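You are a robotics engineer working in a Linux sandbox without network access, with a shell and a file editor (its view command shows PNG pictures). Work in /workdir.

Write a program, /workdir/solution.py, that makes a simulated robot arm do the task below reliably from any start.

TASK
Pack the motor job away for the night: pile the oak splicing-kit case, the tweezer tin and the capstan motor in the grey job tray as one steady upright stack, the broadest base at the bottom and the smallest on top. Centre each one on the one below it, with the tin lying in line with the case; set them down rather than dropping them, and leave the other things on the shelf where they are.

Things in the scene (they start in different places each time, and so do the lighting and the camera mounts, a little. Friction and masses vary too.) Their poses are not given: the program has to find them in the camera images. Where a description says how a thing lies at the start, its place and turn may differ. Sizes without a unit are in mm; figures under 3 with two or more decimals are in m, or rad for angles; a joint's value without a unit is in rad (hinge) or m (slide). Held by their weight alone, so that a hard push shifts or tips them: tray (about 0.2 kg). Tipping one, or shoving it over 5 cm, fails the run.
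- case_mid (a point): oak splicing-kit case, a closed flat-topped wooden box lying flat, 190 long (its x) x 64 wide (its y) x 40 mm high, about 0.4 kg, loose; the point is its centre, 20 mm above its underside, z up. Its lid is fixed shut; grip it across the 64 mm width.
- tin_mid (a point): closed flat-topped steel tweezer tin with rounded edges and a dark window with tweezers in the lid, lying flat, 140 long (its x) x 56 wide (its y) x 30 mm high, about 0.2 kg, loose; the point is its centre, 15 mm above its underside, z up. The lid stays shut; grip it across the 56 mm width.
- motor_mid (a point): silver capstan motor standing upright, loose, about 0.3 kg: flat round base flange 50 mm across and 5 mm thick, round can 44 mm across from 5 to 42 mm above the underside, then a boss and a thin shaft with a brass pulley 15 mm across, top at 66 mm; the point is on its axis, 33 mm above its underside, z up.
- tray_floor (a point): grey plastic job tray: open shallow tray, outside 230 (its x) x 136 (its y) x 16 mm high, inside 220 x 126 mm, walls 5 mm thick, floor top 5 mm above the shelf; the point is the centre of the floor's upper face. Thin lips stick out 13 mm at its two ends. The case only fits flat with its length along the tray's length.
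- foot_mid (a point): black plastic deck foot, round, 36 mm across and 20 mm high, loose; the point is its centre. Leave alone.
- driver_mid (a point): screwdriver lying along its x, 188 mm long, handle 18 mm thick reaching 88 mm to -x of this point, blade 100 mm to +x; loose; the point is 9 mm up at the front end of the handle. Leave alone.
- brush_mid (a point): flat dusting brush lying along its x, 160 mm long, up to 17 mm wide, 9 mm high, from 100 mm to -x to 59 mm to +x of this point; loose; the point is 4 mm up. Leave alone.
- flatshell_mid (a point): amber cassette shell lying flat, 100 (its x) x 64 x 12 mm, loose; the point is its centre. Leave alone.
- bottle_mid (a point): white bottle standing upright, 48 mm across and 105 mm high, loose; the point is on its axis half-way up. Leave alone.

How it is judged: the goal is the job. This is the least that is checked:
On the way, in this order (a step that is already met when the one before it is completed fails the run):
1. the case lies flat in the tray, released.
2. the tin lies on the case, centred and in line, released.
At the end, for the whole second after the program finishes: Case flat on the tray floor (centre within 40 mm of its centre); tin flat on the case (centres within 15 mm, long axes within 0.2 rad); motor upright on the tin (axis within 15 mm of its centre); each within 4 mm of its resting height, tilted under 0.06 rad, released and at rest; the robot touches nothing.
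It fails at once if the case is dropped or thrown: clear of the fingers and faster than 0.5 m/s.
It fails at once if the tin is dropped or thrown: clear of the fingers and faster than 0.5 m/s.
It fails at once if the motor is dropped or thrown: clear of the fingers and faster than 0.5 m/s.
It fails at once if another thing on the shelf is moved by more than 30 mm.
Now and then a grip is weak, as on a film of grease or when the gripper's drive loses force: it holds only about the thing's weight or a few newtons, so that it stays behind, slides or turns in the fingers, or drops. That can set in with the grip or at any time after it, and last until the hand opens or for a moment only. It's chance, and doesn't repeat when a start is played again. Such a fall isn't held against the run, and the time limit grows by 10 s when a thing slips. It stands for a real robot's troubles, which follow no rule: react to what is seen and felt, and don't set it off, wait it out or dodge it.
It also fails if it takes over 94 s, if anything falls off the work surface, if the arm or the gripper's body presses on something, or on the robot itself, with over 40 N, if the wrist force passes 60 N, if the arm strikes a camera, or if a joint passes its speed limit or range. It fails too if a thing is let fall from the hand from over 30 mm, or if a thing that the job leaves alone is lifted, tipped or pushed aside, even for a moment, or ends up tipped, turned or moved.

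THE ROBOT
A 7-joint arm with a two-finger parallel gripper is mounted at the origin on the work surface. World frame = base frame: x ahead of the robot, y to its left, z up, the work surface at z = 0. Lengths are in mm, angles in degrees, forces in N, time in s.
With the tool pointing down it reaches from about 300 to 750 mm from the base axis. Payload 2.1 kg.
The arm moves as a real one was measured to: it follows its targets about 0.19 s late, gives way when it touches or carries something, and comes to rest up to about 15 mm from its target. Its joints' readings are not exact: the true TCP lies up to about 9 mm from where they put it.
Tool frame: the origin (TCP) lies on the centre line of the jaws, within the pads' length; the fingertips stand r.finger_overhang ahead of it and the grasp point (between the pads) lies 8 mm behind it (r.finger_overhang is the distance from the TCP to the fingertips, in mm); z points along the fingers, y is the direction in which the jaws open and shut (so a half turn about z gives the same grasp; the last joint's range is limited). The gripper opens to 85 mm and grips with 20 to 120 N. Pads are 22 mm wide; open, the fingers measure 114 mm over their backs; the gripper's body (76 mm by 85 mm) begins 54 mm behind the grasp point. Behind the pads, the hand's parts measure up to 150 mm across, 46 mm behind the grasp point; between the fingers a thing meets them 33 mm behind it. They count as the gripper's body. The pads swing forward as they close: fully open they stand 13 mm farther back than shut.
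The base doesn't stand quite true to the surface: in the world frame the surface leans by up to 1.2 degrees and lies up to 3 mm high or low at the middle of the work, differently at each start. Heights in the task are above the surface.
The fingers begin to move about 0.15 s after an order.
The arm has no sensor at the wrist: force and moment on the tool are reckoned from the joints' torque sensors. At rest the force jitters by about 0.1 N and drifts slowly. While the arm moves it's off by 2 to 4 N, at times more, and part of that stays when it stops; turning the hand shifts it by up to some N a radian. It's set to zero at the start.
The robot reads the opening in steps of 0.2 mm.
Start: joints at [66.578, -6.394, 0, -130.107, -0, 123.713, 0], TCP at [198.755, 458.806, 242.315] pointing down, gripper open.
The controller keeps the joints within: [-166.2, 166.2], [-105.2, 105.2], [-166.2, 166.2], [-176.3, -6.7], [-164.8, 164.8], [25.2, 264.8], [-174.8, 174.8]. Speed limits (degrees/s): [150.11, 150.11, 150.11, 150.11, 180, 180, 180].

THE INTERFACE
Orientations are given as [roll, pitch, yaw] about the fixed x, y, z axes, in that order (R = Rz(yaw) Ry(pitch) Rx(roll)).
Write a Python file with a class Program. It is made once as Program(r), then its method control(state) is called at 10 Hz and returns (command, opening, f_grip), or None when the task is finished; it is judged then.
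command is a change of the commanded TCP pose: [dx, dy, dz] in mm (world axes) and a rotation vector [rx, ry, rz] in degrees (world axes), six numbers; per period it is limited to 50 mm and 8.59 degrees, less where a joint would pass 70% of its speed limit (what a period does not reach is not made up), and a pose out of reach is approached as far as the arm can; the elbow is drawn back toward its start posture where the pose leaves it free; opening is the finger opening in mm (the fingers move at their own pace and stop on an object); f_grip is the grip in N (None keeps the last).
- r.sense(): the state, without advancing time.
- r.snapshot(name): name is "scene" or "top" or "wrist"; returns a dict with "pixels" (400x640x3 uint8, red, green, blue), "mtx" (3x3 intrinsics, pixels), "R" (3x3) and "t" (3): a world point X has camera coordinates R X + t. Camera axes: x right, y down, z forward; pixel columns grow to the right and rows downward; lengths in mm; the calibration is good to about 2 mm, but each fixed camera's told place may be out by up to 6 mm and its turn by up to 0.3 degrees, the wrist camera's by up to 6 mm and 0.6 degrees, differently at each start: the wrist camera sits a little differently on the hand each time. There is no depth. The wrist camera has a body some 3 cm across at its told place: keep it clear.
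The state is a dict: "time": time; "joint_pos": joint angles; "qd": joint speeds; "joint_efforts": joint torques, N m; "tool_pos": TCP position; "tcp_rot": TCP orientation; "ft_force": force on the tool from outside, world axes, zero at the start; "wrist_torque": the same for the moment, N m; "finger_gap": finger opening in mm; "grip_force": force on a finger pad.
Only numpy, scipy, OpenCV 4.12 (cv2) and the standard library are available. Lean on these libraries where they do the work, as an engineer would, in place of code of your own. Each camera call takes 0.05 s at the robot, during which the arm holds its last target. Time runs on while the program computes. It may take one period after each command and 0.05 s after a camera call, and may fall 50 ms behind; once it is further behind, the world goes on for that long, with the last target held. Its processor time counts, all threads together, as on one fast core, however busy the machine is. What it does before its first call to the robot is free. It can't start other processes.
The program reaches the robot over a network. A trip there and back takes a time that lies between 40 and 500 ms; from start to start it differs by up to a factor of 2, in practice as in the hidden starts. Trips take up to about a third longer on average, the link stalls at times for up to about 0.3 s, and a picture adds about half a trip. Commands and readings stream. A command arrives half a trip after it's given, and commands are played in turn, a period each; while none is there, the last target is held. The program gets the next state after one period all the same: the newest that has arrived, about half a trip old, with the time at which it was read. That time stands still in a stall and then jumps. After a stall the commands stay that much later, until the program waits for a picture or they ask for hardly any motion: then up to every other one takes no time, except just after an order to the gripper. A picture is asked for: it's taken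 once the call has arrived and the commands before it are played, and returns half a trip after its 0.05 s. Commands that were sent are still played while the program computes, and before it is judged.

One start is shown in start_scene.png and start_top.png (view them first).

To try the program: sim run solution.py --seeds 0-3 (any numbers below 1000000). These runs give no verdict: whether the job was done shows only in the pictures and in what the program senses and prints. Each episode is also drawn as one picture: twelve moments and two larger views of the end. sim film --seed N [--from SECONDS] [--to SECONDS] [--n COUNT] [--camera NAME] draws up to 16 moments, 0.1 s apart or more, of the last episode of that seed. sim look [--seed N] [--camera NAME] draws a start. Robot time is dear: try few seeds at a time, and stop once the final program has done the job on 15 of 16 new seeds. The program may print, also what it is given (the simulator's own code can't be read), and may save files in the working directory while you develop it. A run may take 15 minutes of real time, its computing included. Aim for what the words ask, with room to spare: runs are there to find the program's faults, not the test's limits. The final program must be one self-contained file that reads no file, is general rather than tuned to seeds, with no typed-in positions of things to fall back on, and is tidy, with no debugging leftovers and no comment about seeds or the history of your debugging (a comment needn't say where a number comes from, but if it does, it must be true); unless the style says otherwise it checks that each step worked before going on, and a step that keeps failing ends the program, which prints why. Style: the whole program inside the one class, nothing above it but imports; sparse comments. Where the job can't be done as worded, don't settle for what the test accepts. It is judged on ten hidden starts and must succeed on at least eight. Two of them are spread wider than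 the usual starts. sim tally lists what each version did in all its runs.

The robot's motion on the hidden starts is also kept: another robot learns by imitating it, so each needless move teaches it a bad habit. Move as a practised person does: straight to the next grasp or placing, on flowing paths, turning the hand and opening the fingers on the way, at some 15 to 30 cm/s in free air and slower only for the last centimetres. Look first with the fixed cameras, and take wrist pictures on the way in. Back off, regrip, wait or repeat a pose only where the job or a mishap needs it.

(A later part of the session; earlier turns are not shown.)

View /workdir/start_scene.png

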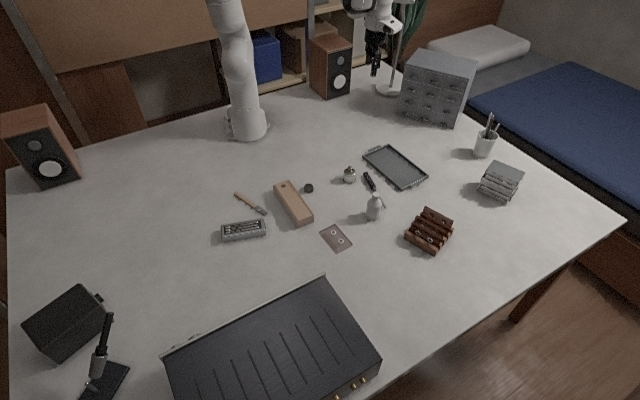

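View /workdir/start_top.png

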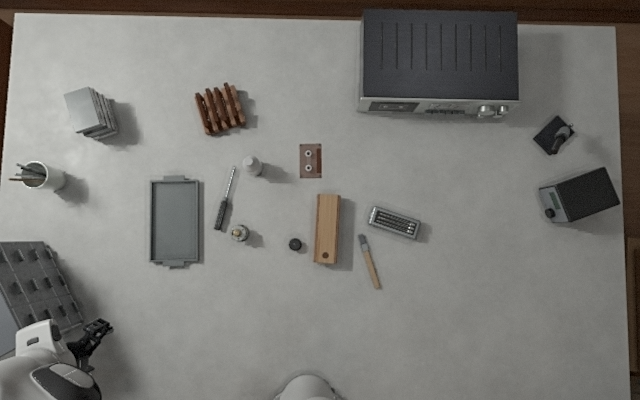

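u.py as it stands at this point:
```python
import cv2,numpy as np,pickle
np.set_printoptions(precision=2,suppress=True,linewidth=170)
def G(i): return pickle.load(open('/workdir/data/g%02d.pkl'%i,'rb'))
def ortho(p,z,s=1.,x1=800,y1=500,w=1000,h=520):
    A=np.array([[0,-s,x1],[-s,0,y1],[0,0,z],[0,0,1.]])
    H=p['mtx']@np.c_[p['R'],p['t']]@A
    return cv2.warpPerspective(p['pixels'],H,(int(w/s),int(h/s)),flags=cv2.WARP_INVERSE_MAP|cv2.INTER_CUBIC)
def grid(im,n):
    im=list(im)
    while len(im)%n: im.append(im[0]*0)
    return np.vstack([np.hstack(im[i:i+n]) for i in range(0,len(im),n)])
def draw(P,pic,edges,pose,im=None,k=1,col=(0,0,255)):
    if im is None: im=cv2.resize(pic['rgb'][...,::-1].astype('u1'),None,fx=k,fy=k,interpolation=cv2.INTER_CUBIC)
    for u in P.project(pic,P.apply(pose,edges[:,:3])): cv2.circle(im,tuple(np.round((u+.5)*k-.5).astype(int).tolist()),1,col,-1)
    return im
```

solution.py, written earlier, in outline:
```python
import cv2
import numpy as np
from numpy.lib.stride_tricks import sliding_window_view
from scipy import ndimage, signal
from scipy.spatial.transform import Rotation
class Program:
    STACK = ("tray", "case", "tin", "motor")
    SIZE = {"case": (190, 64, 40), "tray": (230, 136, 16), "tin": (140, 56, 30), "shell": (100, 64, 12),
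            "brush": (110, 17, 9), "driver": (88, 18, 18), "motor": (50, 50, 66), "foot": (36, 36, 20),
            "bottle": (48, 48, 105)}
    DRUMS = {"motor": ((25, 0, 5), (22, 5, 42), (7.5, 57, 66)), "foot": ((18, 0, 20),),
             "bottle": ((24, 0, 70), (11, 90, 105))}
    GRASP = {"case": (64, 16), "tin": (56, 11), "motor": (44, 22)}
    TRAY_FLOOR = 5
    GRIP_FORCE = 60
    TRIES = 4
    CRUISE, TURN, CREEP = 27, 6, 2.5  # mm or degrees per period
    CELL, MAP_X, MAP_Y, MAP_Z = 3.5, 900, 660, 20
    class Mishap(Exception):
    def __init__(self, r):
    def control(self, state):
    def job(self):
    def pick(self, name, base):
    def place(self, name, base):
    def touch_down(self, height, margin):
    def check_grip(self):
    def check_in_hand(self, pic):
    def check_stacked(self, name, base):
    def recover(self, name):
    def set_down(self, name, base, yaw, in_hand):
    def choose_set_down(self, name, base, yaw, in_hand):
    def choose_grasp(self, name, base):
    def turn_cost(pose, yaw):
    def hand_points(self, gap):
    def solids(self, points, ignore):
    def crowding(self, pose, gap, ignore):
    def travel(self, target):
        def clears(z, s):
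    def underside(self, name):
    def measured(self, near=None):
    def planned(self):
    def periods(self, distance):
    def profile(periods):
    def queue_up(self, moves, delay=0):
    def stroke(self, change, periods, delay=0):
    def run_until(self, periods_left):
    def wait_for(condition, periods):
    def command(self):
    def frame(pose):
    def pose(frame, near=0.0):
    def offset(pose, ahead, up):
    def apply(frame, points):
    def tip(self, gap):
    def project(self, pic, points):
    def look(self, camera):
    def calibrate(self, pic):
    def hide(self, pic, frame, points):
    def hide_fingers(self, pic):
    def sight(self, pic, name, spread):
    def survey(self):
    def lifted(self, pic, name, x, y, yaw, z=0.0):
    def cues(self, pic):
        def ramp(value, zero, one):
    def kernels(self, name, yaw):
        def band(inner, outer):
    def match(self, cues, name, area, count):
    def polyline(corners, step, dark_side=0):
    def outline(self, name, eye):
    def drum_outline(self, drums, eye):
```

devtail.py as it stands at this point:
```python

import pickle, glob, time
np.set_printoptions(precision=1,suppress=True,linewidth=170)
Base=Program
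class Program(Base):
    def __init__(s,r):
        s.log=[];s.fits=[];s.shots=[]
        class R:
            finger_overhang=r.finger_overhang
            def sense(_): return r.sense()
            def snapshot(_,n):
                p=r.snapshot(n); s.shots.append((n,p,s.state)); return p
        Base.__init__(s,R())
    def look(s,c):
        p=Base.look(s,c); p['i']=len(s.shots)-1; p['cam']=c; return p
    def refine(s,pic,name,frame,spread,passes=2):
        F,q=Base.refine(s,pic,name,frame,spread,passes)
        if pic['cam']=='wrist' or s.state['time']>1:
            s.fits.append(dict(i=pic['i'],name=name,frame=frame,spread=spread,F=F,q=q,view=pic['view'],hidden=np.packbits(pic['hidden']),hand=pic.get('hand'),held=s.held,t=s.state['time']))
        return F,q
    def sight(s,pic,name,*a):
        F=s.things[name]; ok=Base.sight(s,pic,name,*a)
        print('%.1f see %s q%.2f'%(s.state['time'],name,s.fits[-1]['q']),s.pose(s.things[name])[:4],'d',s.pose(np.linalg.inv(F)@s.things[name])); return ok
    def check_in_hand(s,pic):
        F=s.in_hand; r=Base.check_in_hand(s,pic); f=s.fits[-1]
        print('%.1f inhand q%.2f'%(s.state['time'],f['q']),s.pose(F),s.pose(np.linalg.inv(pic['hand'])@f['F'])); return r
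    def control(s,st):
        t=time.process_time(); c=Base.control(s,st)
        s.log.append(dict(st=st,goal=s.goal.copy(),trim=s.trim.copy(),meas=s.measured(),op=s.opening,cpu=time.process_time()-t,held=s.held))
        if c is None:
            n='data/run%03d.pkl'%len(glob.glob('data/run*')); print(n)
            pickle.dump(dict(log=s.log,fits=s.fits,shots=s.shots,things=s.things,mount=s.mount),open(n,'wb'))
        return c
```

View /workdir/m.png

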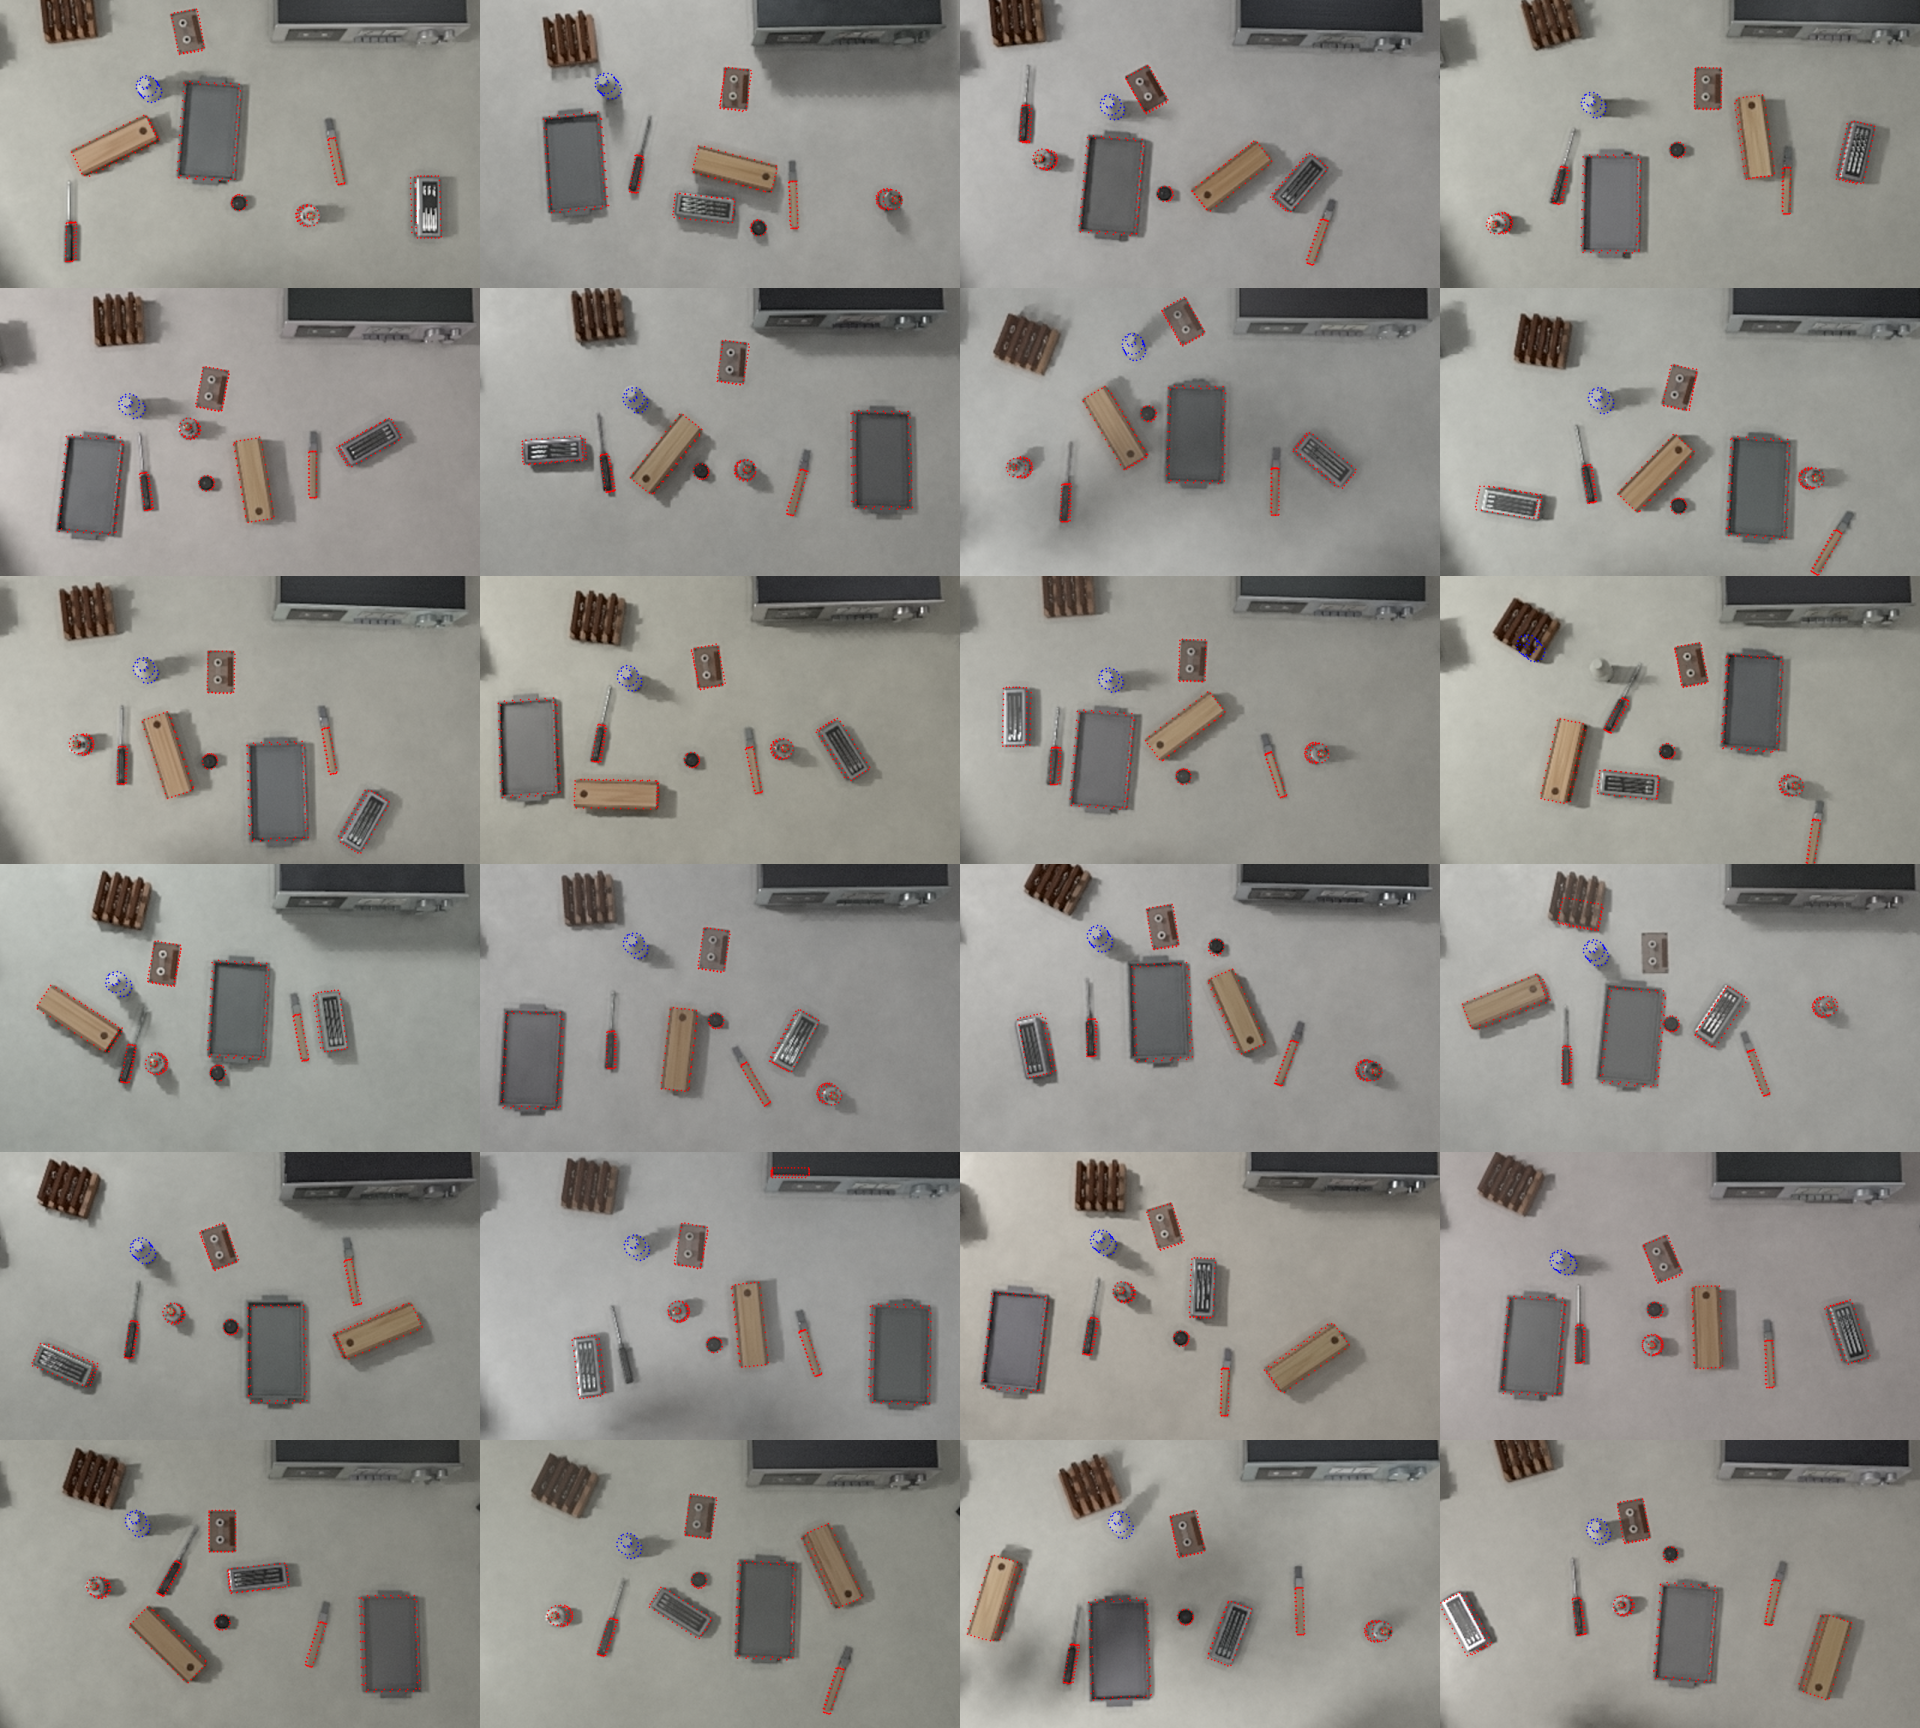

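```bash
cd /workdir; cat > go.sh <<'E'
#!/bin/bash
cat solution.py devtail.py > dev.py; sim run dev.py --seeds $1
E
chmod +x go.sh; time ./go.sh 0
cat > show.py <<'E'
from u import *; from solution import Program; import types,sys
def load(n):
    d=pickle.load(open('data/run%03d.pkl'%n,'rb')); return d
def mk(d,f,cur=[None]):
    P=mk.P; n,p,st=d['shots'][f['i']]; cur[0]=p; P.r.snapshot=lambda n:p; P.state=st; pic=P.look('top')
    pic['view']=f['view'];pic['eye']=np.linalg.inv(f['view'])[:3,3];pic['hidden']=np.unpackbits(f['hidden']).reshape(400,640);pic['hand']=f['hand']; return pic
mk.P=P=Program(types.SimpleNamespace(finger_overhang=11,sense=lambda:G(0)['st']))
if __name__=='__main__':
  o=[]
  for n in sys.argv[1:]:
   d=load(int(n))
   for f in d['fits']:
    pic=mk(d,f); e=P.outline(f['name'],P.apply(np.linalg.inv(f['frame']),pic['eye']))
    im=draw(P,pic,e,f['F']); cv2.drawContours(im,cv2.findContours(pic['hidden'],0,1)[0],-1,(255,200,0),1)
    cv2.putText(im,'%s t%.1f %s q%.2f'%(n,f['t'],f['name'],f['q']),(5,20),0,.6,(0,255,0)); o.append(im)
  cv2.imwrite('m.png',grid(o,3))
E
cat > lg.py <<'E'
from u import *; import sys
np.set_printoptions(precision=1)
d=pickle.load(open('data/run%03d.pkl'%int(sys.argv[1]),'rb')); a,b=map(float,sys.argv[2:4])
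for l in d['log']:
    s=l['st']
    if a<=s['time']<=b: print('%.2f'%s['time'],l['goal'][:4],'e',l['meas']-l['goal'],'tr',l['trim'][:3],'F',s['ft_force'],'g %.1f %.0f %d'%(s['finger_gap'],s['grip_force'],l['op']),'%.2f'%l['cpu'] if l['cpu']>.03 else '')
E
python3 show.py 0
```

View /workdir/m.png

```text
seed 0: ran (29.38 s, 0.25 s of it while the program computed)
  peaks (forces smoothed over 0.04 s; joint_speed as a share of its limit): {'wrist_N': 11.11, 'joint_speed': 0.34}
  printed:
    2.7 see case q0.49 [573.4 235.7   4.3 115.7] d [-7.9  2.7  4.3 -0.8  0.   0. ]
    7.0 inhand q0.29 [ -1.1   0.  -18.6   0.    0.4   0. ] [  2.8  -0.1 -22.   -0.2   1.6  -0. ]
    7.0 see tray q0.41 [606.7  19.2   0.2  -4.7] d [ 0.1 -7.   0.2 -0.3  0.   0. ]
    9.8 see case q0.42 [612.1  19.4   6.8  -4.8] d [ 2.4 -2.1 -2.6  0.4  0.   0. ]
    12.3 see tin q0.26 [ 424.2 -481.5   -5.7   -1.6] d [-1.2 -6.2 -5.7 -0.6  0.   0. ]
    16.5 inhand q0.30 [ -2.9   0.  -17.2   0.    0.3   0. ] [ -4.1   0.7 -16.8  -0.    0.6  -0. ]
    19.2 see tin q0.46 [610.1  27.1  52.2  -4.2] d [-3.3  8.7  7.8  0.6  0.   0. ]
    20.9 see motor q0.30 [ 405.7 -214.7   -3.7   -5.5] d [  0.6 -13.   -3.7  -0.7   0.    0. ]
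    24.5 inhand q0.32 [ -0.8   0.  -27.1   0.   -0.3   0. ] [ -1.1   0.3 -25.    0.   -3.1  -0. ]
    27.6 see motor q0.31 [614.2  24.8  74.2  -5.3] d [ 0.1 -1.5  1.2  0.2  0.   0. ]
    Stack complete.
    data/run000.pkl
seed 0 drawn, picture: /workdir/pics/film_26_0.png
1 run

real	1m10.632s
user	0m0.059s
sys	0m0.025s
```

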